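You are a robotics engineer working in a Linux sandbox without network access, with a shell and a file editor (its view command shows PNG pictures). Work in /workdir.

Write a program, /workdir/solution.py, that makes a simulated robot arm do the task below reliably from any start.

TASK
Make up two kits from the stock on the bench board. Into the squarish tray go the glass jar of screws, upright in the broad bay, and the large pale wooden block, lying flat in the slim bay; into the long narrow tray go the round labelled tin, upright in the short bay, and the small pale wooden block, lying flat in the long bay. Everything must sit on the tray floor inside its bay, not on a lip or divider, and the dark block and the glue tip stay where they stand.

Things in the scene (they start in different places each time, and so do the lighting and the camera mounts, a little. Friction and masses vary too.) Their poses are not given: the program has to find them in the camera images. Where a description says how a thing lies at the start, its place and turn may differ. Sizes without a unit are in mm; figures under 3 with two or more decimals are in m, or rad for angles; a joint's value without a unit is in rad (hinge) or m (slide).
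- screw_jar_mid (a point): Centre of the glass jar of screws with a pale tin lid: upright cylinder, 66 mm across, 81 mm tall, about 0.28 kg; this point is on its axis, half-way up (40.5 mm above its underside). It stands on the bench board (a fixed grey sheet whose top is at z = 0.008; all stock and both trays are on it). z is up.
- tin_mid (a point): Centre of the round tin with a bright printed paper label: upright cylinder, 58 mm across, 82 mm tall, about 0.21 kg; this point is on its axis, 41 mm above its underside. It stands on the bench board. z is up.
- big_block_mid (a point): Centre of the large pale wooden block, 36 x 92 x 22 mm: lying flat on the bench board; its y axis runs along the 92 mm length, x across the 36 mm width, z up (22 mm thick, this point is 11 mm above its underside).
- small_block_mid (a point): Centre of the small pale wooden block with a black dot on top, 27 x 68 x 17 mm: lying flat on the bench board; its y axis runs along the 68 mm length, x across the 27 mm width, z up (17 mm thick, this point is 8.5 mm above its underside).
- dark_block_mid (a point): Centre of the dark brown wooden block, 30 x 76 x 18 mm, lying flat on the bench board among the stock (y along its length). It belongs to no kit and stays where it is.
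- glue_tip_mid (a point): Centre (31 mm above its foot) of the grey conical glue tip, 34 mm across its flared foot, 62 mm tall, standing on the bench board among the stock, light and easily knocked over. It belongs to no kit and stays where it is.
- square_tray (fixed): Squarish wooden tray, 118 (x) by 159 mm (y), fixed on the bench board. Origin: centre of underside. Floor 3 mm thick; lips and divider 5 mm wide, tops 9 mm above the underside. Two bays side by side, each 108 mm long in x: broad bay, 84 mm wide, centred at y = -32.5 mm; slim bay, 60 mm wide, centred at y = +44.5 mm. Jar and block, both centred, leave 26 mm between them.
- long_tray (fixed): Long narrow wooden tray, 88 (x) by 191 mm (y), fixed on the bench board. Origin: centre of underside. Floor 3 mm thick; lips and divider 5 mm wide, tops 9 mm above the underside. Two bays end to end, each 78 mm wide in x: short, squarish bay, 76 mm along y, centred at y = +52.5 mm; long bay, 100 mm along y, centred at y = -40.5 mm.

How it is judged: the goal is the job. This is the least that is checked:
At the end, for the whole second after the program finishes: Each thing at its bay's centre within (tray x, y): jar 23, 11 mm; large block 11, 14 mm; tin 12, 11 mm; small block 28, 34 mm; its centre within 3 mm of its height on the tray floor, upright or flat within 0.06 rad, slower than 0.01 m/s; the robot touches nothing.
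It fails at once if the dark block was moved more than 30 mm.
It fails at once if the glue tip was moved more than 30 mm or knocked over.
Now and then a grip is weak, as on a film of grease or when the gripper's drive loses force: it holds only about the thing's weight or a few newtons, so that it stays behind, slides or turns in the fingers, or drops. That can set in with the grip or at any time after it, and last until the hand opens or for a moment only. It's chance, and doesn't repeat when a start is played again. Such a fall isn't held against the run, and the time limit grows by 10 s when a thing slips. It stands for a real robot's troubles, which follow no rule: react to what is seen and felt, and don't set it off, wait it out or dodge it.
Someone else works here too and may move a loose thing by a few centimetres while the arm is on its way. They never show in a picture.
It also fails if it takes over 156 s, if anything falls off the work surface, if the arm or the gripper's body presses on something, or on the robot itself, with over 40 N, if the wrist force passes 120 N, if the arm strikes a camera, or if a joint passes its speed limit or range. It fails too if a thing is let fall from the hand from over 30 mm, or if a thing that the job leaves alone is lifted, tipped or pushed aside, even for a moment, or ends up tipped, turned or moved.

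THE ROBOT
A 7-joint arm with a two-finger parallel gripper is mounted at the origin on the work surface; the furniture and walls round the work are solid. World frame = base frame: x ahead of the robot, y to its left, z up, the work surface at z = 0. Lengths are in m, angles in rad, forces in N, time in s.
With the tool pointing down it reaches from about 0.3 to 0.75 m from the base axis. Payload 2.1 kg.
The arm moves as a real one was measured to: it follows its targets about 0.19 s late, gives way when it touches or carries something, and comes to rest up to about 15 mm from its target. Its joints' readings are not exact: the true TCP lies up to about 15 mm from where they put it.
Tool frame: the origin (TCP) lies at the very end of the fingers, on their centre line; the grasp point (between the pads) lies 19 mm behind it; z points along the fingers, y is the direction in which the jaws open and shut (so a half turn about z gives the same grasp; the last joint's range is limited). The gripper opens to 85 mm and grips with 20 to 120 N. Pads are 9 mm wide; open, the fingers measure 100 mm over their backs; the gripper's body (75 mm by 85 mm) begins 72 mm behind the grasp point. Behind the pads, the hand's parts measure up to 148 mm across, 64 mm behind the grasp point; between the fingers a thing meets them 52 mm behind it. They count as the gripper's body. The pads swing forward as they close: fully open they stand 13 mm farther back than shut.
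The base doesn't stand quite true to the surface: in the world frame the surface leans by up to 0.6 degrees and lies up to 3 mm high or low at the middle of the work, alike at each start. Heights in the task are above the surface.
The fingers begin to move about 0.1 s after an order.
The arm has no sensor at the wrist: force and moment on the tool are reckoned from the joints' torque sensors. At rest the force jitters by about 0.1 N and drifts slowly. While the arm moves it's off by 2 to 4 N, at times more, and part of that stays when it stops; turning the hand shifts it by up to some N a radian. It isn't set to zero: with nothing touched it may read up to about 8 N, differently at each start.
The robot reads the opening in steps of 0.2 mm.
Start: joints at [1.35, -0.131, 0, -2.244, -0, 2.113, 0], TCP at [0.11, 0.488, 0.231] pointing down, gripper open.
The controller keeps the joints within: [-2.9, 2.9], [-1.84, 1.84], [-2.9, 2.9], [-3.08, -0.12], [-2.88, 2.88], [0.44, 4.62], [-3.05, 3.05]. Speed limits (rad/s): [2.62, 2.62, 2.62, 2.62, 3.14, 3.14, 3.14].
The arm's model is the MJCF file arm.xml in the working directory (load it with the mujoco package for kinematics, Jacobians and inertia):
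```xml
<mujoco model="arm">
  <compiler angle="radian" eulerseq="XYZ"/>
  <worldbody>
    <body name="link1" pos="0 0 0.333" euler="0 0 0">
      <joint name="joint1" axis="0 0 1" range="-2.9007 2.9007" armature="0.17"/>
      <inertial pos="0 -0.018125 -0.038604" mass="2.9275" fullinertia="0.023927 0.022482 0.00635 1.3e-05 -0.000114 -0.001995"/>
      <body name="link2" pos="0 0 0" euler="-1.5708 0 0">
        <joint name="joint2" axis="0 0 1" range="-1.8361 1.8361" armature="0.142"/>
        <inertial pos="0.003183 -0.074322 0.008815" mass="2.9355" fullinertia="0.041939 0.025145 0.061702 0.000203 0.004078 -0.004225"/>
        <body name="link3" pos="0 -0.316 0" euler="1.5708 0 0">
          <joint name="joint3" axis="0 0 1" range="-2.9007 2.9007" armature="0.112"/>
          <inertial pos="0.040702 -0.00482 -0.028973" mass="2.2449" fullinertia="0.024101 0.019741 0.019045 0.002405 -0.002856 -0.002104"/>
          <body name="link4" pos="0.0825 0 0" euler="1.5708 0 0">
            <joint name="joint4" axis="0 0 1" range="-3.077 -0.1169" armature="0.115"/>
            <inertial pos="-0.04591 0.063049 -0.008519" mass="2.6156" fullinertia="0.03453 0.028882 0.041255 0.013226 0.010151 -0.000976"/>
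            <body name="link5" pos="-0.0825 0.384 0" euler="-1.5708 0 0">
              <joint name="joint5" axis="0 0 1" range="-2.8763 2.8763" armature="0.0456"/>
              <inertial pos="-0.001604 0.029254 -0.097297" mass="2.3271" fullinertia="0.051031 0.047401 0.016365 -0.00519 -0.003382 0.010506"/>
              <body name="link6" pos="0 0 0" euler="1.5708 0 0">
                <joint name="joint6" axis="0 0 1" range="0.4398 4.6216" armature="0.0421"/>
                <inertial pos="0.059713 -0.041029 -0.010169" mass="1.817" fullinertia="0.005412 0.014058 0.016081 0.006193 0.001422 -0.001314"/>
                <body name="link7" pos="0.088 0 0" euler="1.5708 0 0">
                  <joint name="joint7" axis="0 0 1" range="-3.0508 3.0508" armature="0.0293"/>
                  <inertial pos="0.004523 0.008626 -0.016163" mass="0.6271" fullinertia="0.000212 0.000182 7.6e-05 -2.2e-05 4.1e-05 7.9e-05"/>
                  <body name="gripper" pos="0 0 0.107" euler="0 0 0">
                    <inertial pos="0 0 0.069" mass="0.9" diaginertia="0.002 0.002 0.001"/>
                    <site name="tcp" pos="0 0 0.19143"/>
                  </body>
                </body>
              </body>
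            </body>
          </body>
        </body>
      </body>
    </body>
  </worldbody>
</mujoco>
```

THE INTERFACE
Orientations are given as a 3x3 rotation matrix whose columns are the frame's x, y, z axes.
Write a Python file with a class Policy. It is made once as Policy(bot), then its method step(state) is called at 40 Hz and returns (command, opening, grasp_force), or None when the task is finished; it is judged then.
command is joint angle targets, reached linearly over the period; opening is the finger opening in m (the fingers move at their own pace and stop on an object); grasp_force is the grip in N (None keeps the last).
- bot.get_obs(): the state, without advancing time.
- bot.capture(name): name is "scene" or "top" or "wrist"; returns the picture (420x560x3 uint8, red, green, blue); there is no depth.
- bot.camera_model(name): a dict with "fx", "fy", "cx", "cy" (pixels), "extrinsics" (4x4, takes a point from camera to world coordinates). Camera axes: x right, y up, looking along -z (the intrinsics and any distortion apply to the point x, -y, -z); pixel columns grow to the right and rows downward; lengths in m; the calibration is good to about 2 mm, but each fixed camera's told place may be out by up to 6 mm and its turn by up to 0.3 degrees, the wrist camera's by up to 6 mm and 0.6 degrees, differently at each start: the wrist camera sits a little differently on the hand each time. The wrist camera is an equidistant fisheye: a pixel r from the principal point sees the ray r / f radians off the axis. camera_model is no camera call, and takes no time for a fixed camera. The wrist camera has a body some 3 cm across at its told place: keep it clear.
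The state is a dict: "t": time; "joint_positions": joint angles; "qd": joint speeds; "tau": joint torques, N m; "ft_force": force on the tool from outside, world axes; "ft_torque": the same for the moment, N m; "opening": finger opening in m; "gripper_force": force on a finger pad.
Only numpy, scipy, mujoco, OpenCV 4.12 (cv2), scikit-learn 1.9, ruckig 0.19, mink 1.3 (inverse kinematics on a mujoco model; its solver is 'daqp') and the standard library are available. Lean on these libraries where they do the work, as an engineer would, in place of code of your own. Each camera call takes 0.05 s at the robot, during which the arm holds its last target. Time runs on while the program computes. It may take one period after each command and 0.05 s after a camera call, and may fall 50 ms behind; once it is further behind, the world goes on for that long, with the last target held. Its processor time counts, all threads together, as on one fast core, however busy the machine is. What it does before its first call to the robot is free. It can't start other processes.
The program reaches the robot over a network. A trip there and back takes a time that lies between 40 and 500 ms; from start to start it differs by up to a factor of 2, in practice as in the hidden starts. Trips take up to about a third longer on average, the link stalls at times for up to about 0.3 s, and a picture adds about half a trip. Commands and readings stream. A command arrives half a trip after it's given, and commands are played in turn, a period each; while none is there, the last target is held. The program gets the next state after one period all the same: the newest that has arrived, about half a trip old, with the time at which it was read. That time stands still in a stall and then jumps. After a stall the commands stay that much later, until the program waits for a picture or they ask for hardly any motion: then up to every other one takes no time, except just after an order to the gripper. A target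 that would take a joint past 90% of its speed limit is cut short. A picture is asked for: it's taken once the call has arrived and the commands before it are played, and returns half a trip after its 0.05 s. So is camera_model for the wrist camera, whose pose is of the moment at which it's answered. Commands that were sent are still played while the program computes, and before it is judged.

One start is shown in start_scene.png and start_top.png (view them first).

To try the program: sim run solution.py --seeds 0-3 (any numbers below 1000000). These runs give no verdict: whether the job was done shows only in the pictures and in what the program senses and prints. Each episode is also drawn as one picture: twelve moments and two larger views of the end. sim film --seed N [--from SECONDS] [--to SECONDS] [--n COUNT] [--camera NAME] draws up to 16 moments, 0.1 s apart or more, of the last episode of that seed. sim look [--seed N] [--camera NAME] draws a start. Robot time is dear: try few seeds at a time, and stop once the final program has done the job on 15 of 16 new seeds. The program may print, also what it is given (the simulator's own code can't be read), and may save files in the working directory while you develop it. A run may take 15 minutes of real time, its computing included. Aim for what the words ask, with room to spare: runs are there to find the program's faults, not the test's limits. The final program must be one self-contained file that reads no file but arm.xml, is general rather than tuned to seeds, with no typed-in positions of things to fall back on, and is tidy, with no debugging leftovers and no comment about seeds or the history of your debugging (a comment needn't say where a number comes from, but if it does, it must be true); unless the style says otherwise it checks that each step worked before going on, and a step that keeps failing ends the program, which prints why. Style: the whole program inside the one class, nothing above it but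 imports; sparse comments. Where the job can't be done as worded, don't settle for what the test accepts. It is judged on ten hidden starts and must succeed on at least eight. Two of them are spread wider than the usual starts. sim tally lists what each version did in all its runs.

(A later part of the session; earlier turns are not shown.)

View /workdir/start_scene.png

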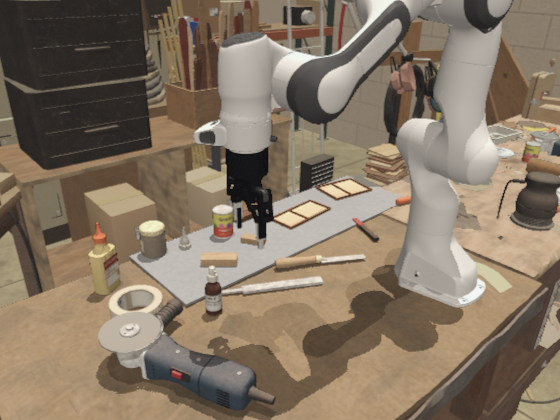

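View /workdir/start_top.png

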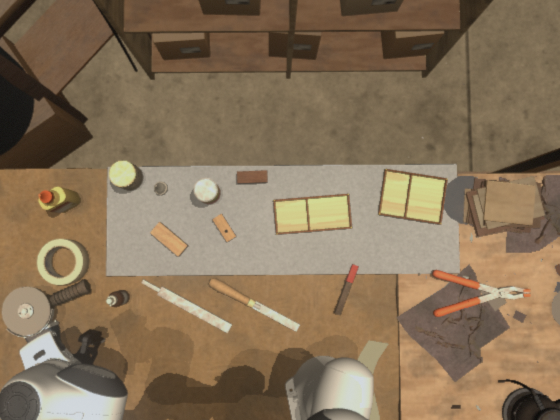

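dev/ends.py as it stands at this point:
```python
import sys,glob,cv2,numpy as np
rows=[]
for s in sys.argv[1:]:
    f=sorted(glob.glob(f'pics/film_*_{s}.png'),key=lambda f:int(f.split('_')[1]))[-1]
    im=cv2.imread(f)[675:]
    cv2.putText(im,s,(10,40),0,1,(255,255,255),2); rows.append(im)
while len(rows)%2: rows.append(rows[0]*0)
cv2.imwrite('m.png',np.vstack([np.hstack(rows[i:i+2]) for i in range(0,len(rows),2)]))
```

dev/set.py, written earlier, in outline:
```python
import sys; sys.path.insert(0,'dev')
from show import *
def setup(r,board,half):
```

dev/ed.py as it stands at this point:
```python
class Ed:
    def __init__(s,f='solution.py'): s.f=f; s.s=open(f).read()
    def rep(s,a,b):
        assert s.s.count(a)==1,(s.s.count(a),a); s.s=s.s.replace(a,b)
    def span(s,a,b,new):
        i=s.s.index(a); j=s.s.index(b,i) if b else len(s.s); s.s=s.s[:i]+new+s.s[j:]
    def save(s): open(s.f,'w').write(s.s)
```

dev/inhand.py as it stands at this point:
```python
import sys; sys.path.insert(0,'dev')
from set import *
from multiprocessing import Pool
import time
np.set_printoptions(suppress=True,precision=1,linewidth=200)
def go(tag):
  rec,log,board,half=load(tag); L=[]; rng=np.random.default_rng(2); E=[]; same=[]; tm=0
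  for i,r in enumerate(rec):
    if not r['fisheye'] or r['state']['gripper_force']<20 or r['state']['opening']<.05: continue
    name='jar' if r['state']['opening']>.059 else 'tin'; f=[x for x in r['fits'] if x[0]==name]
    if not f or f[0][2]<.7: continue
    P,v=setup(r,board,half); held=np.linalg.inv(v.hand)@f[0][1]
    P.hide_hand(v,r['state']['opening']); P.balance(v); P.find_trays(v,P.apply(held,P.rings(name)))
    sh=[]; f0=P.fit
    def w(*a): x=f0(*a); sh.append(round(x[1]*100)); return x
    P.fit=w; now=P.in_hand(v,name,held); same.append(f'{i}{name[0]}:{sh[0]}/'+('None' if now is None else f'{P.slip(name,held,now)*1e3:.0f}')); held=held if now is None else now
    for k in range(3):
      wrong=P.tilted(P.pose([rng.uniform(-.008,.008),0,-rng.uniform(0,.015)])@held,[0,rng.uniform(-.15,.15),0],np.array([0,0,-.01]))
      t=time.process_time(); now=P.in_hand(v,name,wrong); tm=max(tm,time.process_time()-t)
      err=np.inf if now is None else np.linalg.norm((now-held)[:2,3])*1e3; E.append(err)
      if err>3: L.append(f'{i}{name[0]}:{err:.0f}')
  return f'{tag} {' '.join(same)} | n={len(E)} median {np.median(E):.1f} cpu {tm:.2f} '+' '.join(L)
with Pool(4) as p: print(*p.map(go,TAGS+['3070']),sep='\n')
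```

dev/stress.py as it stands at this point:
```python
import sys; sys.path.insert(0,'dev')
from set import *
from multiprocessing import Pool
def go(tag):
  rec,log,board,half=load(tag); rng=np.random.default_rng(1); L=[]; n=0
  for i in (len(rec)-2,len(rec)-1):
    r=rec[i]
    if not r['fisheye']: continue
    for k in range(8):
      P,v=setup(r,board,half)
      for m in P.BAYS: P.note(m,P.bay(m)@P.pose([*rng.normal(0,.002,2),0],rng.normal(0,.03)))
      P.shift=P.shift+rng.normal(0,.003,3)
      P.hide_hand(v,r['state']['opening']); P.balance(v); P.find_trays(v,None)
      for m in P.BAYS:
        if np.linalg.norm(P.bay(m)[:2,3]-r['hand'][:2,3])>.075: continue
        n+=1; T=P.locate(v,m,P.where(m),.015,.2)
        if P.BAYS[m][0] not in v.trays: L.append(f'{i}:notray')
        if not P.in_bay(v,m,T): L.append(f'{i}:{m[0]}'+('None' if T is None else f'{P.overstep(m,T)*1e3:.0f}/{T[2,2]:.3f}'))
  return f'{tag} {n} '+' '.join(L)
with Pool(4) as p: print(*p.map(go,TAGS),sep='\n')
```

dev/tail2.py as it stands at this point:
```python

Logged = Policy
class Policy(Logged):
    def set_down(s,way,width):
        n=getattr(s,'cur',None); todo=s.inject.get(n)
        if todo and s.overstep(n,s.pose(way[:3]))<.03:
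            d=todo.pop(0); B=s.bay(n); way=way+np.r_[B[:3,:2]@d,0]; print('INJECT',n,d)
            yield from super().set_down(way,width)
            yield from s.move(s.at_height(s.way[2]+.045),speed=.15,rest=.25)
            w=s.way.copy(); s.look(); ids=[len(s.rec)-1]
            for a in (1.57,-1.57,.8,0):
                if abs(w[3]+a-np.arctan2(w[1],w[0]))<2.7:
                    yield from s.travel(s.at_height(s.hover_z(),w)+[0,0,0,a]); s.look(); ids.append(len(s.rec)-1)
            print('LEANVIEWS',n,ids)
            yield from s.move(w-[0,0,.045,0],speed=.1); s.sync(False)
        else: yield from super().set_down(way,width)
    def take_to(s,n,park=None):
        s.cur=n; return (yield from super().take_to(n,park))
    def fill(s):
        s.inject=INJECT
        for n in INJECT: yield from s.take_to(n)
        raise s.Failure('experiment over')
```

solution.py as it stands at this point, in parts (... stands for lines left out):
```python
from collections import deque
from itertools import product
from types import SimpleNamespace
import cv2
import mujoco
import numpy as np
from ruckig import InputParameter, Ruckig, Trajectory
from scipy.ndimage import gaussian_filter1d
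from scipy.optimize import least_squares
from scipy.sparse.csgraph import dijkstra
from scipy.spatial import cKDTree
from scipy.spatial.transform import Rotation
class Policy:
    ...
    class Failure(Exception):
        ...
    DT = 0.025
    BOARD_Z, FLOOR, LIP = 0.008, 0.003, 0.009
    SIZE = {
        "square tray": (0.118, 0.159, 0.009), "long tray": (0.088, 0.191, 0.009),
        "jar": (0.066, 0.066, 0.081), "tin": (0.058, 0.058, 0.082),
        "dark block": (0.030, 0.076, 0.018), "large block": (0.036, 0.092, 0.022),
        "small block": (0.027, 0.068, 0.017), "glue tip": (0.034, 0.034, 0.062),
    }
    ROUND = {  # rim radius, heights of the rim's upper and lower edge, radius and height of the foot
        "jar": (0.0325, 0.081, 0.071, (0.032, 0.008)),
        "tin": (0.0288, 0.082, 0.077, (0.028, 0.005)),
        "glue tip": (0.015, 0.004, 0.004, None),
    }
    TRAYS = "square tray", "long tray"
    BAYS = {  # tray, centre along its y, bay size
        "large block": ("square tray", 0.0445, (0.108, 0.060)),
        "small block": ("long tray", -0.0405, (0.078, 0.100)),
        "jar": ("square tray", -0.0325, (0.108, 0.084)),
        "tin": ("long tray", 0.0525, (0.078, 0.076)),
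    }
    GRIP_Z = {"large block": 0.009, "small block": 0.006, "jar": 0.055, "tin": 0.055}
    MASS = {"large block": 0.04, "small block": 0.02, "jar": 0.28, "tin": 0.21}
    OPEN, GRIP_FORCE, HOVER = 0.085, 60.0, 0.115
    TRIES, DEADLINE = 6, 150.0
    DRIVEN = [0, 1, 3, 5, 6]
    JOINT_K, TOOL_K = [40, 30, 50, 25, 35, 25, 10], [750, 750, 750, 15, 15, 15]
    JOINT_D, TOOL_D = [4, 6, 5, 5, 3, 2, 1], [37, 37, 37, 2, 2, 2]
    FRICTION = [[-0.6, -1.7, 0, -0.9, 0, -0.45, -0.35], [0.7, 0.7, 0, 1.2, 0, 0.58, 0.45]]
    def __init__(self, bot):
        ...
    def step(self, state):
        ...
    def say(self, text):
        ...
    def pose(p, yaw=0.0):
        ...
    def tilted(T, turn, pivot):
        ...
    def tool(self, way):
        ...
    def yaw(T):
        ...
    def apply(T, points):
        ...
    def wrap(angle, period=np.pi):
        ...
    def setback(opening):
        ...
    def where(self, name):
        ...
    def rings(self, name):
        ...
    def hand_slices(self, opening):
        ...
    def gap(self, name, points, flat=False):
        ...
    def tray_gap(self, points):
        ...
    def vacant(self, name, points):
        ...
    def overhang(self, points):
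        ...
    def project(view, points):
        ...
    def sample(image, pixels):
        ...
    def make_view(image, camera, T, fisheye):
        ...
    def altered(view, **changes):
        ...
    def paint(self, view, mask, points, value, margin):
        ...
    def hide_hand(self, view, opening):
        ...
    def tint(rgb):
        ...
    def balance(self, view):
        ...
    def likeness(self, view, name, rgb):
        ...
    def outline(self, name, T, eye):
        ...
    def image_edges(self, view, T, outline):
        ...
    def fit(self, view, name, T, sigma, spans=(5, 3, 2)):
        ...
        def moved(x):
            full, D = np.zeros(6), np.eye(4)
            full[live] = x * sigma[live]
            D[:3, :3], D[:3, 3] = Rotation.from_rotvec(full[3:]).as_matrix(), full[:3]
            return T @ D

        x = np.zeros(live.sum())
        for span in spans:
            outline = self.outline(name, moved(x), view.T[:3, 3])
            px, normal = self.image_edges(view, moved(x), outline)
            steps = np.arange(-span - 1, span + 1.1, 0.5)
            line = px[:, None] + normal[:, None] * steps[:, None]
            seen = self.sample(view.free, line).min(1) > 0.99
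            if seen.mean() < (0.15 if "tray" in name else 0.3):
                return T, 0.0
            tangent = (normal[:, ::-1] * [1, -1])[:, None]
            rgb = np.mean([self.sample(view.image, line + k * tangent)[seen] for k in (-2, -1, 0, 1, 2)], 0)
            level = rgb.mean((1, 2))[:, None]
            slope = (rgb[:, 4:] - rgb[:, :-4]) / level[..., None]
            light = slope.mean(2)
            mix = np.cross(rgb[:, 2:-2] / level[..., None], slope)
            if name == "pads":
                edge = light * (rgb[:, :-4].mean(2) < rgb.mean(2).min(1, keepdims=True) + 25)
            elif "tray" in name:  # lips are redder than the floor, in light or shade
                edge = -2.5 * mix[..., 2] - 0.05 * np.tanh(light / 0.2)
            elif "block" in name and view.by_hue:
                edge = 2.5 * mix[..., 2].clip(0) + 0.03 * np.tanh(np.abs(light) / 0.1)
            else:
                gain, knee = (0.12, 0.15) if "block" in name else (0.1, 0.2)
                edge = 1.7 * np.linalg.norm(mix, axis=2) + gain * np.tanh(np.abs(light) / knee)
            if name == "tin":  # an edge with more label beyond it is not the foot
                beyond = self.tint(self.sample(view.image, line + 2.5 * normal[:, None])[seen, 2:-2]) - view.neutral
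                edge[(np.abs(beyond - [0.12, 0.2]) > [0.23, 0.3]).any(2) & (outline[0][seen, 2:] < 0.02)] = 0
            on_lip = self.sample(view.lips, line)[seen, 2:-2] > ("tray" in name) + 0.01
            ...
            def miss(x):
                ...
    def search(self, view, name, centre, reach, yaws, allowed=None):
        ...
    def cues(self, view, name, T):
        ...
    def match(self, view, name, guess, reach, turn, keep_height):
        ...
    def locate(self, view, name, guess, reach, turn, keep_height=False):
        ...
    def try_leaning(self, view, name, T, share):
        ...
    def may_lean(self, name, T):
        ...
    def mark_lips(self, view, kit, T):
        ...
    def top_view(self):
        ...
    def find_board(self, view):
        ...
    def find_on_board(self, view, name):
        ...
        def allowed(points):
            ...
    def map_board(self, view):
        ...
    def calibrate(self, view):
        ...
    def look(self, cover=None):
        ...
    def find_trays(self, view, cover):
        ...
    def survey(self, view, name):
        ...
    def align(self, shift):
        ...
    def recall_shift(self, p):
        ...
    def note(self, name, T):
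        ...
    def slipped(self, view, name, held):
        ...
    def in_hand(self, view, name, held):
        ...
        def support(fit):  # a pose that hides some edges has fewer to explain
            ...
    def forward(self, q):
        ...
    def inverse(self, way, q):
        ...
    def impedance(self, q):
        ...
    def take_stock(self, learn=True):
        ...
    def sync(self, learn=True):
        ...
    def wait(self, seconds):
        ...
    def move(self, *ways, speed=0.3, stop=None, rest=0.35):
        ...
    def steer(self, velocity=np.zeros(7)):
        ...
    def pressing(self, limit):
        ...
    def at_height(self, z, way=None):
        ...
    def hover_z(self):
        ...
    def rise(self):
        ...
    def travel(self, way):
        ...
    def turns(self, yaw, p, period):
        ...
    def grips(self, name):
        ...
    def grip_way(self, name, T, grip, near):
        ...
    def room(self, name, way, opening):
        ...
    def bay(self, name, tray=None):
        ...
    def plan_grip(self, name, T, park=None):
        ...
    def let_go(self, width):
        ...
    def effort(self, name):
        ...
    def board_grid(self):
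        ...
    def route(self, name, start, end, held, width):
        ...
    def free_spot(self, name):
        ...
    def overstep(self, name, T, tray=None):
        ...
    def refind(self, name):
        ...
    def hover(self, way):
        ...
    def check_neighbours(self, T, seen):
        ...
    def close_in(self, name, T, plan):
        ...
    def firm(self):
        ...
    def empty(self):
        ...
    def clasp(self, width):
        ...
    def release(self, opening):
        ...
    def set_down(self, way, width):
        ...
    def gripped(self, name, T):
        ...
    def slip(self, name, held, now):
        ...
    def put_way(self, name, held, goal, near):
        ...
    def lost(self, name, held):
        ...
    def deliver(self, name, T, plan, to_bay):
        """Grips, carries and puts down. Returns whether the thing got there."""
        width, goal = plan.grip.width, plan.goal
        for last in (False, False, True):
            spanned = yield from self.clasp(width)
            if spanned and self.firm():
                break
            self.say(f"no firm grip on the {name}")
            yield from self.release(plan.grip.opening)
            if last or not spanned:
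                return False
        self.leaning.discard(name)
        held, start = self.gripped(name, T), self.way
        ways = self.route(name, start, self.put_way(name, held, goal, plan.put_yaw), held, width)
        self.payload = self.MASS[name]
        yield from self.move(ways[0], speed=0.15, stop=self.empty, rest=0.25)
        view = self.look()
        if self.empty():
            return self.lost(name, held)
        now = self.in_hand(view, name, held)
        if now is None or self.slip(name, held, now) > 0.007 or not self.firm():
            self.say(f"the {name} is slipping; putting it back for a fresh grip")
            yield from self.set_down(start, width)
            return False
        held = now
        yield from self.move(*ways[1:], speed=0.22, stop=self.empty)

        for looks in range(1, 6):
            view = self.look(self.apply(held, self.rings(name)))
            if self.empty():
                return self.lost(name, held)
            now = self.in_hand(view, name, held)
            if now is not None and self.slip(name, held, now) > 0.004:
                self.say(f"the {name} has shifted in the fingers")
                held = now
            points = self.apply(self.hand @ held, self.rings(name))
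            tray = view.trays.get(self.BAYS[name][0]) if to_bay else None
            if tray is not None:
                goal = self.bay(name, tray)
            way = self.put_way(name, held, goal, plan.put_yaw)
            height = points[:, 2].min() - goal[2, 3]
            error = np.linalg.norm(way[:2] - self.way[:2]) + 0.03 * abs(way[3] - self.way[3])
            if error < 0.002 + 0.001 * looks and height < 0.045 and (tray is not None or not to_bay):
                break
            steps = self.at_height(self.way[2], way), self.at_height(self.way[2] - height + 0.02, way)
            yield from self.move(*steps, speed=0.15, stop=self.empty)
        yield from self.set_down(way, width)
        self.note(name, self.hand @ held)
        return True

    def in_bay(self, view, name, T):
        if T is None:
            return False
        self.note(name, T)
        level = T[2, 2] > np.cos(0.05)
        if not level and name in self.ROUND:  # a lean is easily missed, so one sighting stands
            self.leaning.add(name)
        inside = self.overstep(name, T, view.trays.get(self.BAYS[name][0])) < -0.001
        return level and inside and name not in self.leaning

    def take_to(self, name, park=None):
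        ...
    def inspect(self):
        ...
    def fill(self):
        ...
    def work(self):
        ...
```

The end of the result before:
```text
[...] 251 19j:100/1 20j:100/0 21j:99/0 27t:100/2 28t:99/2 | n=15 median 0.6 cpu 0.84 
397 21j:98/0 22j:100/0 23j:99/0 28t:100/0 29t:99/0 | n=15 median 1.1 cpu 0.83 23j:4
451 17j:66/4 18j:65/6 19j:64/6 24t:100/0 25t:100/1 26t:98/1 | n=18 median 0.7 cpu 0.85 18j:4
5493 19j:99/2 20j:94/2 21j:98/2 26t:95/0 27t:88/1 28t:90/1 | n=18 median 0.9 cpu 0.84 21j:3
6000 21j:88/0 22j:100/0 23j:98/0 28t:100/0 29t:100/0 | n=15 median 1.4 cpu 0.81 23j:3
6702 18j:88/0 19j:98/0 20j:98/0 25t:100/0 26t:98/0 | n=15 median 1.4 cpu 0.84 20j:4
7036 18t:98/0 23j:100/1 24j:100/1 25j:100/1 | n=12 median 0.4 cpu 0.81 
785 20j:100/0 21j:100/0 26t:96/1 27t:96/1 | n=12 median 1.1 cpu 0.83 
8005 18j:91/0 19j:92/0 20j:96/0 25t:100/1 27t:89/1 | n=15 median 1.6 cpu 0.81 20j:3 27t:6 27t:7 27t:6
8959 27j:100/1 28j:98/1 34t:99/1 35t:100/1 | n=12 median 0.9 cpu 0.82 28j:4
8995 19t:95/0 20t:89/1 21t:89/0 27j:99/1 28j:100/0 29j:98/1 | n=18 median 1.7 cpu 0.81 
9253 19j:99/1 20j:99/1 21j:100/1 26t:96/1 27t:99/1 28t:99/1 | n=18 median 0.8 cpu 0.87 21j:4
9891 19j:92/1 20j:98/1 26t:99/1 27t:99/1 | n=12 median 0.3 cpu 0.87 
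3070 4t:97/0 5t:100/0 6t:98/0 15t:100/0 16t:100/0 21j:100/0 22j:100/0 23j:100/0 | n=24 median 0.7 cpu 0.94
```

```bash
cd /workdir && cat > dev/tail2.py <<'E'

Logged = Policy
class Policy(Logged):
    inject={'tin','jar','large block','small block'}
    def set_down(s,way,width):
        n=s.cur
        if n in s.inject and s.overstep(n,s.pose(way[:3]))<.04:
            s.inject=s.inject-{n}; B=s.bay(n); u=B[:2,:2].T@-np.array([np.cos(way[3]),np.sin(way[3])]); k=np.abs(u).argmax()
            room=(np.sort(s.BAYS[n][2])[k]-s.SIZE[n][k])/2
            d=np.eye(2)[k]*np.sign(u[k])*(room+.004); way=way+np.r_[B[:3,:2]@d,0]; print('INJECT',n,d)
        yield from super().set_down(way,width)
    def take_to(s,n,park=None):
        s.cur=n; return (yield from super().take_to(n,park))
E
cat solution.py dev/tail.py dev/tail2.py > debug.py; echo "VERB=0" >> debug.py; sim run debug.py --seeds 210;  f=$(ls -t dev/log_* | head -1); echo $f; grep -A12 INJECT $f; python dev/ends.py 210
```

View /workdir/m.png

```text
seed 210: stopped at 156.01 s: out of time (156.01 s, 4.62 s of it while the program computed)
  peaks (forces smoothed over 0.04 s; joint_speed as a share of its limit): {'wrist_N': 12.72, 'joint_speed': 0.38}; upsets: ['screw_jar was moved 23 mm at 41.0 s']
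  printed:
       cal True 0.97 [ -68.     5.  -171.3] [ -71.2    8.7 -172.1]
       overstep large block 144.3
       grip large block 0 0.036 0.058 yaw 1.84 0.05 gap 24 small block
       lift 38
    INJECT large block [0.    0.012]
       overstep large block 4.3
      17.2 s  the large block isn't seen to be seated in its bay
       overstep large block 4.6
       grip large block 0 0.036 0.058 yaw 0.06 0.05 gap 31 small block
       lift 38
       overstep large block -7.0
      36.9 s  the large block is in its bay
       overstep small block 363.4
       grip small block 0 0.027 0.049 yaw 0.47 -1.58 gap 40 large block
       lift 38
    INJECT small block [0.   0.02]
       overstep small block 4.8
      55.7 s  the small block isn't seen to be seated in its bay
       overstep small block 5.1
       grip small block 0 0.027 0.049 yaw -1.57 -1.58 gap 242 large block
       lift 38
      67.7 s  the small block is slipping; putting it back for a fresh grip
       overstep small block 6.2
       grip small block 0 0.027 0.049 yaw -1.57 -1.58 gap 241 large block
       lift 38
       overstep small block -14.3
      86.6 s  the small block is in its bay
       overstep jar 346.0
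       grip jar 0 0.066 0.085 yaw -1.57 -1.52 gap 59 tin
       lift 38
    INJECT jar [0.013 0.   ]
       overstep jar -0.1
     104.6 s  the jar isn't seen to be seated in its bay
       overstep jar -0.1
     109.1 s  the fingers didn't get round the jar
       overstep jar -0.1
     114.2 s  the fingers didn't get round the jar
       overstep jar -0.1
       grip jar 0 0.066 0.085 yaw -1.57 -1.52 gap 59 large block
       lift 38
       overstep jar -2.1
     126.7 s  the jar is in its bay
       overstep tin 544.1
       grip tin 0 0.058 0.08 yaw -1.18 -0.01 gap 47 small block
       lift 38
    INJECT tin [0.    0.014]
       overstep tin 2.1
     144.2 s  the tin isn't seen to be seated in its bay
       overstep tin 2.1
       grip tin 0 0.058 0.08 yaw 1.57 1.56 gap 73 small block
       lift 38
     152.8 s  the tin is slipping; putting it back for a fresh grip
seed 210 drawn, picture: /workdir/pics/film_47_210.png
1 run
dev/log_3070.txt
INJECT tin [0.012, 0]
   17.3 sync [ 0.4147 -0.168   0.0733  1.1656] err [2.7 1.  9.  0.9] F [-0.4 -1.1  5.8] op 55.8 65
         square tray [-3.  -1.6  1.2] z 17.3 [1.0]
         long tray [-0.3 -0.7  0.8] z 16.9 [0.8]
   19.2 look#7 at [ 0.417 -0.168  0.118  1.166] err [ 2.1 -0.4  0.1  0. ] tilt [-1.  2.] Fz -0.5 op 76.0 0
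         square tray [-2.6  0.3 -3.6] z 13.3 [0.99]
         long tray [-0.2 -0.6  0.2] z 17.1 [0.71]
   22.2 look#8 at [ 0.418 -0.169  0.132 -0.404] err [ 3.  -0.7  0.   0.7] tilt [-0.  3.] Fz 0.3 op 76.0 0
         square tray [-2.8  1.2 -3.4] z 13.7 [1.0]
         long tray [-0.5  0.2 -0.9] z 16.2 [0.78]
   25.0 look#9 at [ 0.416 -0.168  0.131  1.965] err [ 0.8  0.3 -0.8 -1. ] tilt [2. 2.] Fz 0.2 op 76.0 0
         square tray [-1.9 -0.2 -0.1] z 16.1 [1.0]
         long tray [0.6 0.1 0.8] z 17.0 [0.83]
--
INJECT jar [0, 0.013]
   59.5 sync [ 0.4405 -0.0547  0.065   0.0465] err [1.5 0.2 5.1 0.5] F [-0.1 -1.9  2.7] op 62.6 71
         square tray [-0.9 -0.5  0.6] z 14.5 [0.79]
   61.5 look#24 at [ 0.444 -0.054  0.113  0.047] err [3.5 0.3 3.1 0.1] tilt [-0.  3.] Fz 0.0 op 83.9 0
         square tray [-0.1 -0.  -1. ] z 13.5 [0.7]
   64.4 look#25 at [ 0.442 -0.055  0.129  1.616] err [ 1.8 -0.4 -0.7 -0.7] tilt [-5.  4.] Fz 0.4 op 83.9 0
         square tray [ 0.1 -0.7  0.9] z 14.4 [0.91]
   67.6 look#26 at [ 0.441 -0.056  0.128 -1.524] err [ 0.4 -1.  -0.4 -0.7] tilt [1. 4.] Fz 0.5 op 83.9 0
         square tray [ 0.3  0.6 -0.4] z 14.1 [0.79]
   70.5 look#27 at [ 0.44  -0.054  0.129  0.848] err [-0.5  1.2 -0.5  1.1] tilt [-3.  4.] Fz -0.2 op 83.9 0
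         square tray [-0.2 -0.5  0.9] z 14.9 [0.85]
   72.4 look#28 at [ 0.442 -0.055  0.13   0.046] err [ 1.3 -0.6  0.8 -0.2] tilt [5. 3.] Fz 0.3 op 83.9 0
LEANVIEWS jar [24, 25, 26, 27, 28]
```

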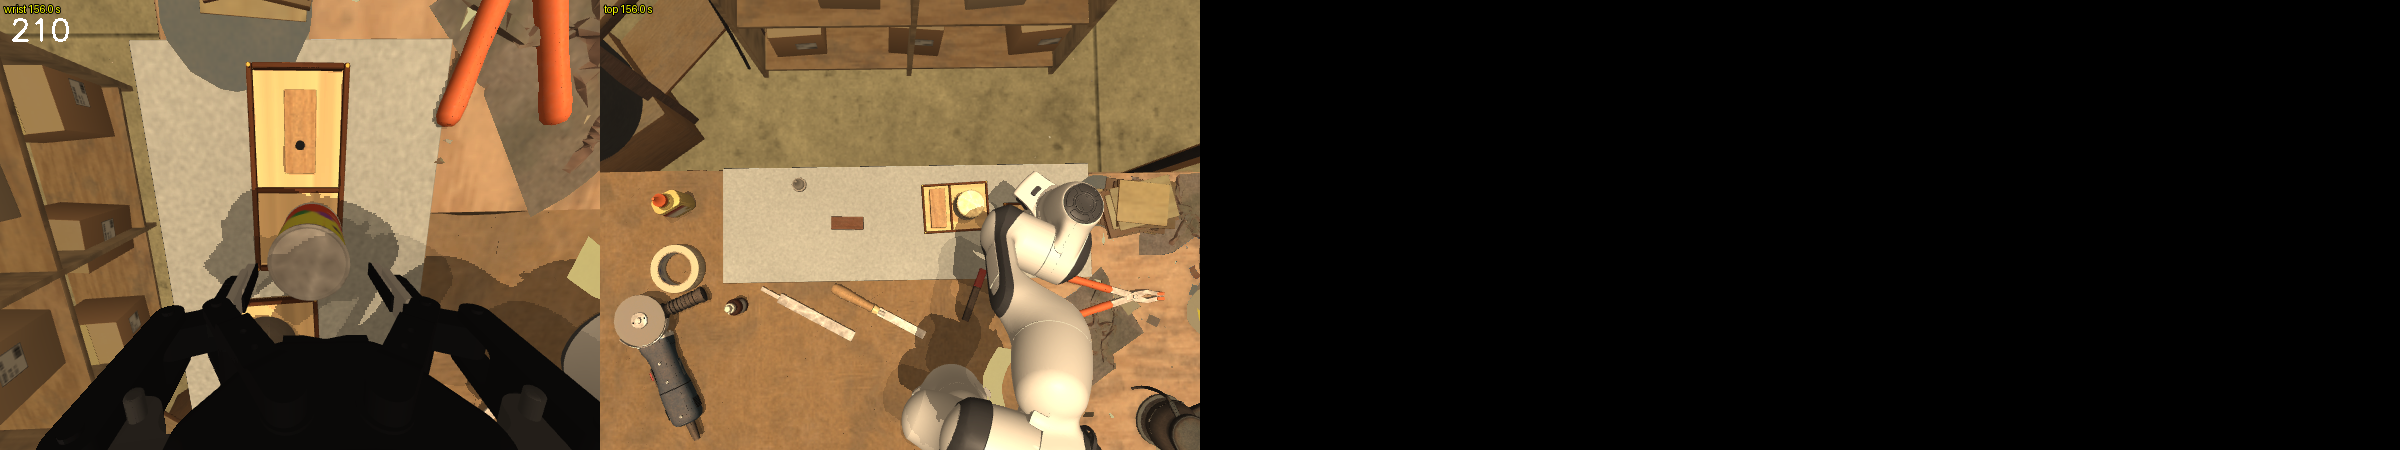

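```bash
cd /workdir && cp dev/r_3070.pkl dev/r_3071.pkl; sed -i "s/inject={'tin','jar','large block','small block'}/inject={'tin','jar'}/" dev/tail2.py; cat >> dev/tail2.py <<'E'
    def fill(s):
        for n in ('jar','tin'): yield from s.take_to(n)
        raise s.Failure('experiment over')
E
cat solution.py dev/tail.py dev/tail2.py > debug.py; echo "VERB=0" >> debug.py; sim run debug.py --seeds 210 | head -3;  f=$(ls -t dev/log_* | head -1); echo $f; sed -n '/INJECT/,$p' $f | grep -v "  long tray\|  square tray"
```

```text
seed 210: ran (53.53 s, 1.78 s of it while the program computed)
  peaks (forces smoothed over 0.04 s; joint_speed as a share of its limit): {'wrist_N': 13.77, 'joint_speed': 0.32}; upsets: ['screw_jar was moved 23 mm at 3.4 s']
  printed:
dev/log_3070.txt
INJECT jar [0.    0.025]
   19.1 sync [ 0.4296 -0.0533  0.0701  0.0486] err [2.7 2.6 9.7 2.6] F [ 1.2 -1.2  4.2] op 62.6 71
   21.0 look#8 at [ 0.433 -0.053  0.118  0.049] err [ 3.6 -0.2  3.2  0. ] tilt [1. 1.] Fz 0.5 op 83.9 0
         jar [ 4.8 -0.   3. ] z 17.5 [0.94]
   overstep jar -2.1
  21.0 s  the jar is in its bay
   23.8 look#9 at [0.409 0.373 0.127 0.392] err [-1.6 -0.9  0.4 -0.4] tilt [-0. -4.] Fz 0.4 op 85.0 0
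         tin [ 0.  -0.1  3.7] z 15.2 [1.0]
         dark block [ 0.2 -0.7 -0.3] z 11.2 [1.0]
   overstep tin 544.4
   25.2 look#10 at [0.411 0.374 0.105 0.392] err [-0.2  0.2  0.1 -0.2] tilt [ 4. -2.] Fz 0.9 op 79.9 0
         tin [-0.1  0.5 -0. ] z 15.2 [1.0]
   26.8 look#11 at [0.411 0.374 0.066 0.393] err [ 0.3 -0.3  0.2  0.2] tilt [ 4. -3.] Fz 0.7 op 79.9 0
         tin [-0.3  0.9  0. ] z 15.2 [0.99]
   grip tin 0 0.058 0.08 yaw 0.39 0.38 gap 53 jar
   27.7 sync [0.4117 0.374  0.0664 0.3925] err [ 0.6  0.2  0.8 -0.4] F [ 1.5 -1.6  1. ] op 55.8 65
   lift 38
   29.1 look#12 at [0.413 0.375 0.105 0.392] err [ 0.9  1.3  0.4 -0.4] tilt [-0. -6.] Fz -2.7 op 55.8 65
         held [-1.   0.  51.2] (array([-0.6, -0.1, 51.3]), array([0., 0.])) [0.99]
   33.2 look#13 at [ 0.421 -0.178  0.103  0.381] err [ 0.3  1.2 -1.4  1.5] tilt [-2.  2.] Fz -1.6 op 55.8 65
         held [-0.6 -0.1 51.3] (array([-0.5, -0.2, 51.3]), array([0., 0.])) [0.98]
   34.5 look#14 at [ 0.415 -0.18   0.092  0.38 ] err [1.2 1.6 1.  0.4] tilt [2. 0.] Fz -1.1 op 55.8 65
         held [-0.6 -0.1 51.3] (array([-0.5, -0.2, 51.4]), array([0., 0.])) [1.0]
INJECT tin [0.    0.014]
   36.1 sync [ 0.4008 -0.1796  0.0738  0.3813] err [2.4 1.1 9.1 1.9] F [-0.3 -1.5  9.1] op 55.8 66
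   38.0 look#15 at [ 0.403 -0.18   0.121  0.381] err [ 2.5 -0.6  2.1  0.1] tilt [1. 3.] Fz -0.3 op 76.0 0
         tin [ 0.4 -1.   1.4] z 18.8 [0.61, 1.0, 0.86, 0.92, 1.0, 0.86]
   overstep tin 2.5
  38.0 s  the tin isn't seen to be seated in its bay
   39.3 look#16 at [ 0.404 -0.18   0.131  0.393] err [ 3.1  0.9 -0.7  1.7] tilt [2. 2.] Fz -0.0 op 85.0 0
         jar None z None [0.0]
         tin [-1.3  0.2  2.2] z 19.9 [0.58, 0.89, 0.8, 0.79, 1.0, 0.9]
   overstep tin 3.8
   41.9 look#17 at [ 0.403 -0.18   0.109  1.57 ] err [-1.5  0.3 -1.  -0.5] tilt [0. 2.] Fz 0.3 op 79.9 0
         tin [0.8 0.8 0.6] z 20.6 [0.8, 1.0, 0.88, 1.0, 1.0, 0.79]
   43.6 look#18 at [ 0.404 -0.179  0.07   1.572] err [-0.4  0.7 -0.4  0.7] tilt [ 1. -0.] Fz -0.4 op 79.9 0
         tin [0.3 1.  0.3] z 20.9 [0.73, 1.0, 0.76, 0.95, 1.0, 0.68]
   grip tin 0 0.058 0.08 yaw 1.57 1.56 gap 83 jar
   44.7 sync [ 0.4053 -0.1793  0.0717  1.5715] err [ 1.4 -0.4  1.5  0. ] F [ 1.6 -1.5  0.9] op 56.7 63
   lift 38
   46.1 look#19 at [ 0.405 -0.179  0.11   1.572] err [-0.2  0.5  0.7  0.1] tilt [-5.  4.] Fz -2.9 op 56.7 63
         held [-0.2  0.  51. ] (array([-1.3, -4.7, 51. ]), array([0.03, 0.06])) [0.81, 1.0, 1.0, 0.77, 0.66, 0.81, 1.0, 1.0, 0.77, 0.62, 0.84, 0.98, 0.99, 0.82, 0.65, 0.72]
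   47.5 look#20 at [ 0.41  -0.181  0.109  1.558] err [-2.7  1.1 -0.2  0.1] tilt [-2.  3.] Fz -2.7 op 56.7 63
         held [-1.3 -4.7 51. ] (array([-1.1, -4.7, 51.3]), array([0.03, 0.06])) [0.96]
   48.8 look#21 at [ 0.418 -0.18   0.091  1.558] err [ 0.5  0.7 -1.3  0.5] tilt [ 4. -1.] Fz -1.7 op 56.7 63
         held [-1.3 -4.7 51. ] (array([-1.2, -4.7, 51.2]), array([0.03, 0.06])) [0.95]
   50.2 sync [ 0.4174 -0.1804  0.0712  1.5574] err [ 1.1 -0.7  7.1 -0. ] F [-1.9  0.2  8.2] op 56.7 63
   52.1 look#22 at [ 0.419 -0.181  0.118  1.557] err [ 1.7 -0.2  2.3  0.1] tilt [-4.  3.] Fz 0.8 op 76.0 0
         tin [-1.4  0.9  3. ] z 19.3 [0.99]
   overstep tin -8.2
  52.1 s  the tin is in its bay
Stopped: experiment over
```

```bash
cd /workdir && cat > dev/jl.py <<'E'
import sys; sys.path.insert(0,'dev')
from set import *
np.set_printoptions(suppress=True,precision=1,linewidth=200)
out=[]
for a in sys.argv[1:]:
    tag,i,name=a.split(':'); rec,log,board,half=load(tag); r=rec[int(i)]
    P,v=setup(r,board,half); P.hide_hand(v,r['state']['opening']); P.balance(v); P.find_trays(v,None)
    K=v.trays[P.BAYS[name][0]]; B=P.bay(name,K); R=[]; f0=P.fit
    def w(*a):
        x=f0(*a); e=np.linalg.inv(B)@x[0]; print('  fit',round(x[1],2),e[:3,3]*1e3,e[:2,2]*100,round(P.overstep(name,x[0],K)*1e3,1)); R.append(x); return x
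    P.fit=w; print(a); _,_,T=P.match(v,name,P.pose([*P.where(name)[:2,3],P.BOARD_Z+P.shift[2]]),.02,.2,False); P.try_leaning(v,name,T,0)
    k=5; big=cv2.resize(r['image'][...,::-1],None,fx=k,fy=k,interpolation=cv2.INTER_CUBIC); raw=big.copy()
    for T,c in ((R[0][0],(0,255,0)),(max(R[1:],key=lambda x:x[1])[0],(0,0,255))):
      for u in P.project(v,P.apply(T,P.outline(name,T,v.T[:3,3])[0])): cv2.circle(big,tuple(((u+.5)*k-.5).round().astype(int).tolist()),2,c,-1)
    cs,_=cv2.findContours(cv2.resize(((v.free<.5)|(v.lips>.5)).astype('u1'),None,fx=k,fy=k),cv2.RETR_LIST,cv2.CHAIN_APPROX_NONE); cv2.drawContours(big,cs,-1,(255,255,0))
    out.append(np.hstack([raw[750:1650,1000:1900],big[750:1650,1000:1900]]))
cv2.imwrite('m.png',np.vstack(out))
E
python dev/jl.py 3070:8:jar; sim film --seed 210 --from 18 --to 21.5 --n 4 --camera scene
```

View /workdir/m.png

```text
3070:8:jar
  fit 0.94 [ 2.9 19.   0. ] [0. 0.] -2.1
  fit 1.0 [ 1.2 16.3 -2.1] [2.2 3.1] -2.3
  fit 0.88 [10.8 18.4  0.5] [-10.6   0.8] 1.5
  fit 0.9 [-3.6 18.6 -0.8] [8.7 0.4] -2.2
  fit 0.88 [ 2.  28.1  1.5] [  1.1 -11.4] 6.8
  fit 0.94 [ 3.8  7.5 -0.7] [-1.2 15.3] -1.6
picture: /workdir/pics/part_4_210.png
```

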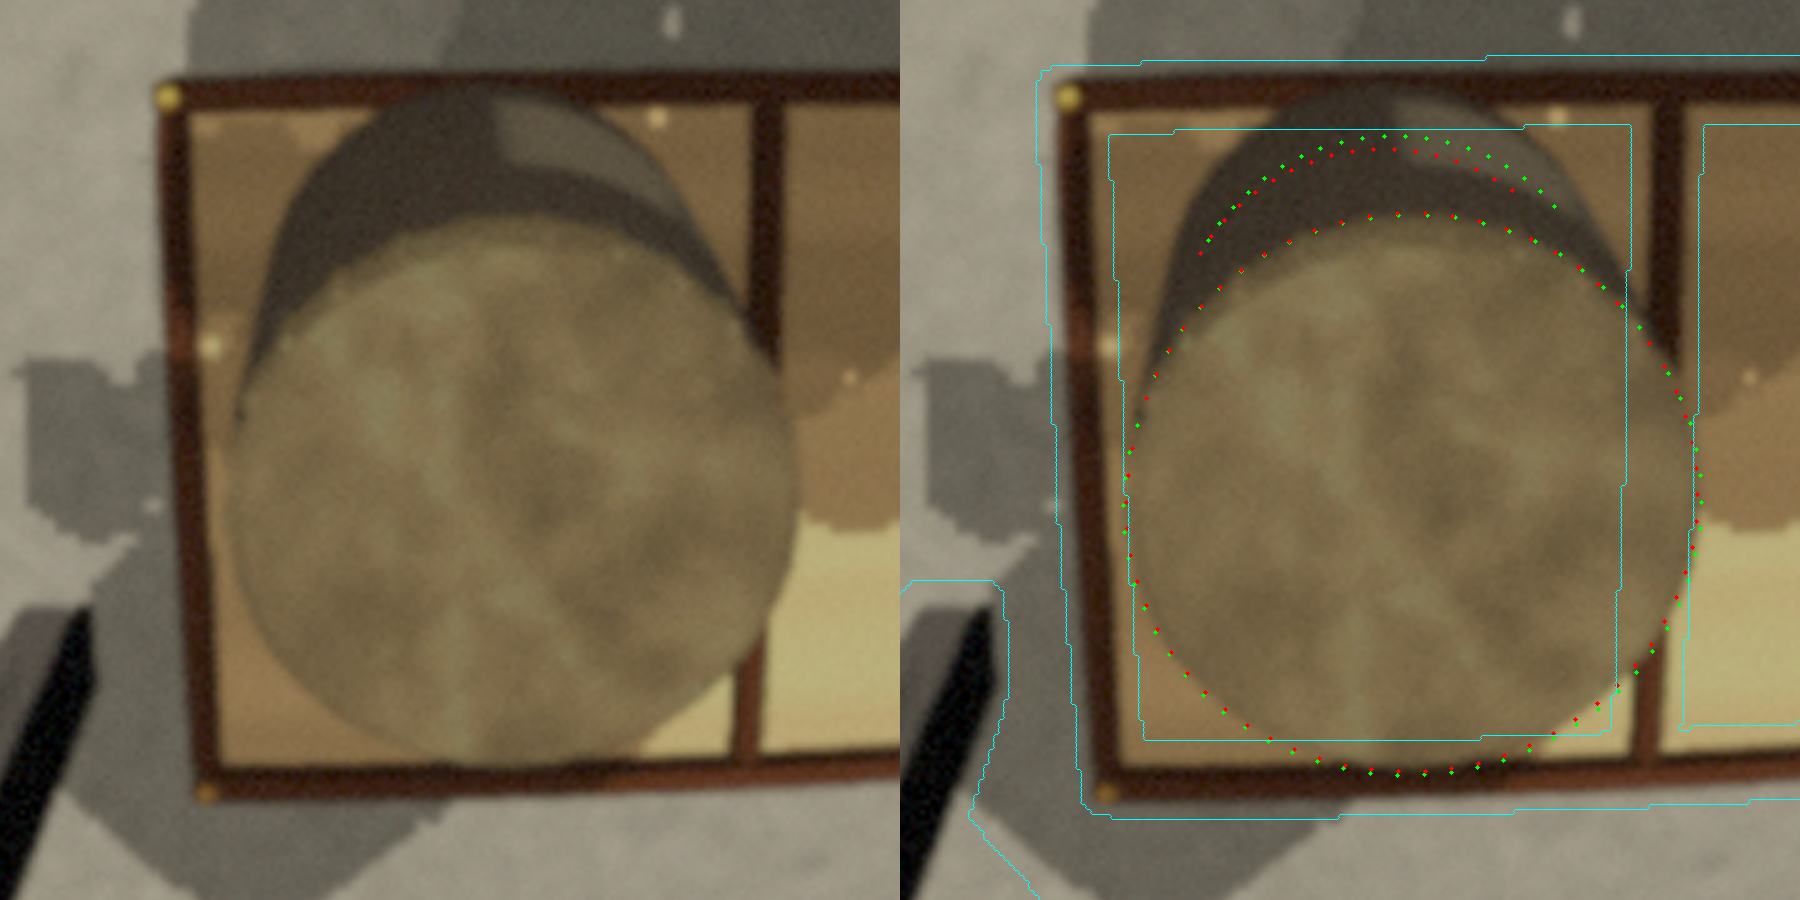

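```bash
cd /workdir && cp dev/r_3070.pkl dev/r_3072.pkl && cat > dev/foot2.py <<'E'
import sys; sys.path.insert(0,'dev')
from set import *
np.set_printoptions(suppress=True,precision=2,linewidth=200)
name='jar'
for tag in TAGS+['3071','3072']:
  rec,log,board,half=load(tag); A=[];N=[]; lv=[]
  for i,r in enumerate(rec):
    f=[f for f in r['fits'] if f[0]==name and f[2]>.8 and np.linalg.norm(f[1][:2,3]-r['hand'][:2,3])<.05] if r['fisheye'] else []
    if not f: continue
    f=f[0]; P,v=setup(r,board,half)
    o=P.outline(name,f[1],v.T[:3,3]); m=o[0][:,2]<.02; px,n=P.image_edges(v,f[1],[x[m] for x in o])
    def E(d):
        line=(px+d*n)[:,None]+n[:,None]*np.arange(-3,3.1,.5)[:,None]; t=(n[:,::-1]*[1,-1])[:,None]
        rgb=np.mean([P.sample(v.image,line+k*t) for k in (-2,-1,0,1,2)],0); level=rgb.mean((1,2))[:,None]
        slope=(rgb[:,4:]-rgb[:,:-4])/level[...,None]; light=slope.mean(2); mix=np.cross(rgb[:,2:-2]/level[...,None],slope)
        lv.append(level.mean())
        return (1.7*np.linalg.norm(mix,axis=2)+.1*np.tanh(np.abs(light)/.2)).max(1)
    A.append(E(0)); N.append(E(-7)[5:-5])
  print(tag,'true',np.percentile(np.concatenate(A),[5,20,50]),'per-view median min',round(float(min(map(np.median,A))),2),'inside',np.percentile(np.concatenate(N),[50,80,95]),'level',int(np.mean(lv[1::2])))
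E
python dev/foot2.py
```

```text
1312 true [0.3  0.32 0.38] per-view median min 0.34 inside [0.09 0.12 0.14] level 60
1504 true [0.26 0.3  0.35] per-view median min 0.31 inside [0.08 0.11 0.19] level 69
1917 true [0.21 0.23 0.27] per-view median min 0.23 inside [0.08 0.14 0.19] level 96
2260 true [0.23 0.3  0.35] per-view median min 0.35 inside [0.06 0.07 0.09] level 82
251 true [0.29 0.33 0.37] per-view median min 0.34 inside [0.09 0.11 0.15] level 62
397 true [0.17 0.25 0.27] per-view median min 0.21 inside [0.09 0.13 0.2 ] level 124
451 true [0.06 0.22 0.3 ] per-view median min 0.07 inside [0.12 0.15 0.25] level 105
5493 true [0.22 0.32 0.38] per-view median min 0.32 inside [0.08 0.11 0.14] level 77
6000 true [0.26 0.28 0.34] per-view median min 0.27 inside [0.07 0.1  0.13] level 76
6702 true [0.18 0.21 0.26] per-view median min 0.21 inside [0.06 0.07 0.1 ] level 83
7036 true [0.27 0.29 0.32] per-view median min 0.3 inside [0.07 0.09 0.11] level 77
785 true [0.3  0.33 0.38] per-view median min 0.35 inside [0.06 0.08 0.1 ] level 75
8005 true [0.29 0.33 0.37] per-view median min 0.35 inside [0.05 0.07 0.09] level 89
8959 true [0.26 0.29 0.32] per-view median min 0.3 inside [0.08 0.12 0.15] level 80
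8995 true [0.21 0.23 0.25] per-view median min 0.22 inside [0.06 0.08 0.09] level 98
9253 true [0.33 0.36 0.42] per-view median min 0.4 inside [0.1  0.12 0.15] level 59
9891 true [0.25 0.28 0.32] per-view median min 0.29 inside [0.07 0.1  0.16] level 77
3071 true [0.24 0.3  0.34] per-view median min 0.3 inside [0.09 0.11 0.13] level 70
3072 true [0.07 0.26 0.34] per-view median min 0.09 inside [0.09 0.14 0.25] level 69
```

```bash
cd /workdir && python - <<'E'
import sys; sys.path.insert(0,'dev')
from ed import Ed
e=Ed()
e.span('            if name == "tin":  # an edge','            on_lip = self','''            if name in ("jar", "tin"):  # a foot's edge is bold, with no more of the label beyond it
                beyond = self.tint(self.sample(view.image, line + 2.5 * normal[:, None])[seen, 2:-2]) - view.neutral
                label = (np.abs(beyond - [0.12, 0.2]) > [0.23, 0.3]).any(2)
                edge[(label | (edge < 0.16)) & (outline[0][seen, 2:] < 0.02)] = 0
''')
e.rep('''        inside = self.overstep(name, T, view.trays.get(self.BAYS[name][0])) < -0.001
        return level and inside and name not in self.leaning
''','''        room = -self.overstep(name, T, view.trays.get(self.BAYS[name][0]))
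        return level and room > (0.003 if name in self.ROUND else 0.001) and name not in self.leaning
''')
e.rep('''        if now is None or self.slip(name, held, now) > 0.007 or not self.firm():
''','''        slipping = now is None or self.slip(name, held, now) > 0.007 or not self.firm()
        if slipping and np.linalg.norm(ways[-1, :2] - start[:2]) > 0.04:
''')
e.rep('''        held = now
        yield from self.move(*ways[1:]''','''        held = held if now is None else now
        yield from self.move(*ways[1:]''')
e.save()
E
python dev/jl.py 3072:8:jar; python dev/inhand.py;  python dev/bench.py 1312 1504 1917 2260 251 397 451 5493 6000 6702 7036 785 8005 8959 8995 9253 9891 3071 3072; python dev/stress.py | awk 'NF>2'; python dev/vt.py > /tmp/vt_new.txt; tail -3 /tmp/vt_new.txt; awk 'length>120' solution.py
```

```text
3072:8:jar
  fit 0.67 [ 2.9 19.1  0. ] [0. 0.] -2.0
  fit 0.86 [ 1.9 27.7  0.9] [  1.1 -11.1] 6.4
  fit 0.71 [10.  19.2  0.4] [-9.7 -0.3] 0.8
  fit 0.87 [ 1.2 26.9  1. ] [  2.1 -10.1] 5.7
  fit 0.88 [ 2.  28.1  1.5] [  1.1 -11.4] 6.8
  fit 0.81 [ 3.6  6.9 -0.9] [-1.1 16. ] -1.6
1312 19j:94/1 20j:99/1 25t:99/0 26t:100/0 27t:100/0 | n=15 median 0.8 cpu 0.72 
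1504 23j:99/0 24j:100/0 30t:99/1 31t:99/1 32t:100/1 | n=15 median 0.9 cpu 0.77 
1917 18j:96/0 19j:95/0 20j:96/0 27t:100/0 28t:100/0 | n=15 median 1.3 cpu 0.78 
2260 19j:88/0 20j:88/0 21j:89/0 26t:92/1 | n=12 median 1.9 cpu 0.74 
251 19j:100/1 20j:100/0 21j:99/0 27t:100/2 28t:99/2 | n=15 median 0.6 cpu 0.71 
397 21j:96/0 22j:100/0 23j:98/0 28t:100/0 29t:99/0 | n=15 median 1.1 cpu 0.73 
451 17j:51/4 18j:55/6 19j:55/6 24t:100/0 25t:100/1 26t:98/1 | n=18 median 0.4 cpu 0.73 
5493 19j:99/2 20j:94/2 21j:98/2 26t:95/0 27t:88/1 28t:90/1 | n=18 median 0.8 cpu 0.72 
6000 21j:88/0 22j:100/0 23j:96/0 28t:100/0 29t:100/0 | n=15 median 1.4 cpu 0.70 
6702 18j:86/0 19j:96/0 20j:96/0 25t:100/0 26t:98/0 | n=15 median 1.4 cpu 0.77 
7036 18t:98/0 23j:100/1 24j:100/1 25j:100/1 | n=12 median 0.4 cpu 0.74 
785 20j:100/0 21j:100/0 26t:96/1 27t:96/1 | n=12 median 1.1 cpu 0.73 
8005 18j:91/0 19j:92/0 20j:94/0 25t:100/1 27t:89/1 | n=15 median 1.7 cpu 0.73 27t:6 27t:6 27t:6
8959 27j:100/1 28j:98/1 34t:99/1 35t:100/1 | n=12 median 0.5 cpu 0.74 
8995 19t:95/0 20t:89/1 21t:89/0 27j:99/1 28j:100/1 29j:98/1 | n=18 median 1.4 cpu 0.78 
9253 19j:99/1 20j:99/1 21j:100/1 26t:96/1 27t:99/1 28t:99/1 | n=18 median 1.0 cpu 0.79 
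9891 19j:92/1 20j:98/1 26t:99/1 27t:99/1 | n=12 median 0.3 cpu 0.69 
3070 5j:100/0 6j:100/0 7j:100/0 12t:100/0 13t:98/0 14t:99/0 19t:81/7 20t:94/0 21t:94/0 | n=27 median 0.8 cpu 0.77 
1312 trays min 91 dz 0.0 8L:100/-7 15S:100/-15 21J:97/-8 28T:99/-8 29S:100/-15 29T:100/-7 30L:100/-7 30J:96/-8
1504 trays min 0 dz 0.0 11L:98/-5 19S:100/-14 26J:100/-8 33T:100/-7 34S:100/-13 34T:100/-7 35L:98/-5 35J:100/-8
1917 trays min 69 dz 2.2 7L:95/-4 14S:100/-15 21J:98/-9 29T:100/-5 30S:100/-15 30T:100/-4 31L:100/-5 31J:100/-8
2260 trays min 87 dz 0.3 9L:100/-6 15S:100/-16 22J:95/-9 29T:96/-7 30S:100/-16 30T:100/-7 31L:100/-6 31J:96/-8
251 trays min 81 dz 0.0 7L:98/-8 15S:100/-15 22J:97/-8 29T:100/-8 30S:97/-15 30T:100/-6 31L:85/-8 31J:98/-8
397 trays min 79 dz 0.0 10L:100/-8 17S:100/-15 24J:94/-8 30T:100/-9 31S:100/-15 31T:100/-8 32L:100/-8 32J:99/-8
451 trays min 80 dz 0.0 6L:94/-4 13S:100/-15 20J:100/-7 27T:100/-7 
   !!28 small block [45, 55]
 28T:100/-7 
   !!29 large block [70, 58, 67, 62, 75, 72, 77]
 29J:100/-7 30S:88/-15
5493 trays min 78 dz 0.0 9L:85/-5 15S:86/-15 22J:100/-8 29T:100/-8 30S:70/-15 30T:98/-8 31L:77/-7 31J:97/-8
6000 trays min 84 dz 0.0 9L:93/-6 17S:100/-16 24J:100/-9 30T:100/-9 31S:100/-15 31T:100/-9 32L:94/-6 32J:100/-9
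6702 trays min 84 dz 0.0 7L:93/-4 14S:100/-15 21J:99/-7 27T:97/-7 28S:86/-15 28T:100/-6 29L:94/-5 29J:97/-7
7036 trays min 83 dz -0.6 6L:100/-6 13S:100/-15 19T:100/-8 26J:99/-8 27L:100/-5 27J:99/-8 28S:100/-15 28T:100/-8
785 trays min 78 dz -0.4 8L:100/-7 16S:100/-15 22J:100/-8 28T:95/-8 29S:100/-15 29T:100/-8 30L:96/-7 30J:99/-7
8005 trays min 84 dz 0.6 8L:100/-5 14S:100/-15 21J:98/-9 28T:100/-5 29S:100/-15 29T:100/-5 30L:100/-5 30J:100/-9
8959 trays min 84 dz 1.0 7L:100/-7 22S:95/-16 29J:98/-8 36T:99/-9 37S:100/-16 37T:100/-9 38L:100/-7 38J:98/-9
8995 trays min 80 dz 0.0 8L:98/-6 15S:100/-16 22T:100/-7 30J:96/-9 31L:94/-6 31J:99/-9 32S:97/-16 32T:100/-6
9253 trays min 0 dz -0.1 7L:98/-7 14S:97/-15 22J:97/-8 29T:100/-8 30S:91/-15 30T:100/-8 31L:92/-8 31J:99/-9
9891 trays min 81 dz 0.3 7L:100/-6 14S:100/-15 21J:96/-8 28T:100/-7 29S:100/-15 29T:100/-7 30L:100/-6 30J:100/-8
3071 trays min 0 dz 0.0 11T:97/3TILT 12T:100/5TILT 13T:100/4TILT 14T:100/4TILT 17T:100/-8 29J:95/-8
3072 trays min 82 dz 0.0 8J:88/7TILT 15T:100/3TILT 16T:100/4TILT 17T:100/4TILT 18T:100/4TILT 22T:99/-8
5493 32 31:jNone
33 2.86 [0.1405 0.459 ] [0.68 0.64 0.95 0.78 0.99 0.98 0.99 0.72]  [-0.   0.1] [ 0.01 -0.02] [0.2  0.26] [0.33 0.21]
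34 3.03 [0.143  0.4643] [0.66 0.59 0.94 0.74 0.97 0.98 0.98 0.8 ]  [-0.11  0.08] [-0.09  0.01] [0.16 0.25] [0.22 0.16]
35 2.92 [0.46  0.144] [0.56 0.56 0.94 0.85 0.98 0.99 0.98 0.77]  [-0.04  0.07] [ 0.   -0.02] [0.21 0.23] [0.27 0.14]
```

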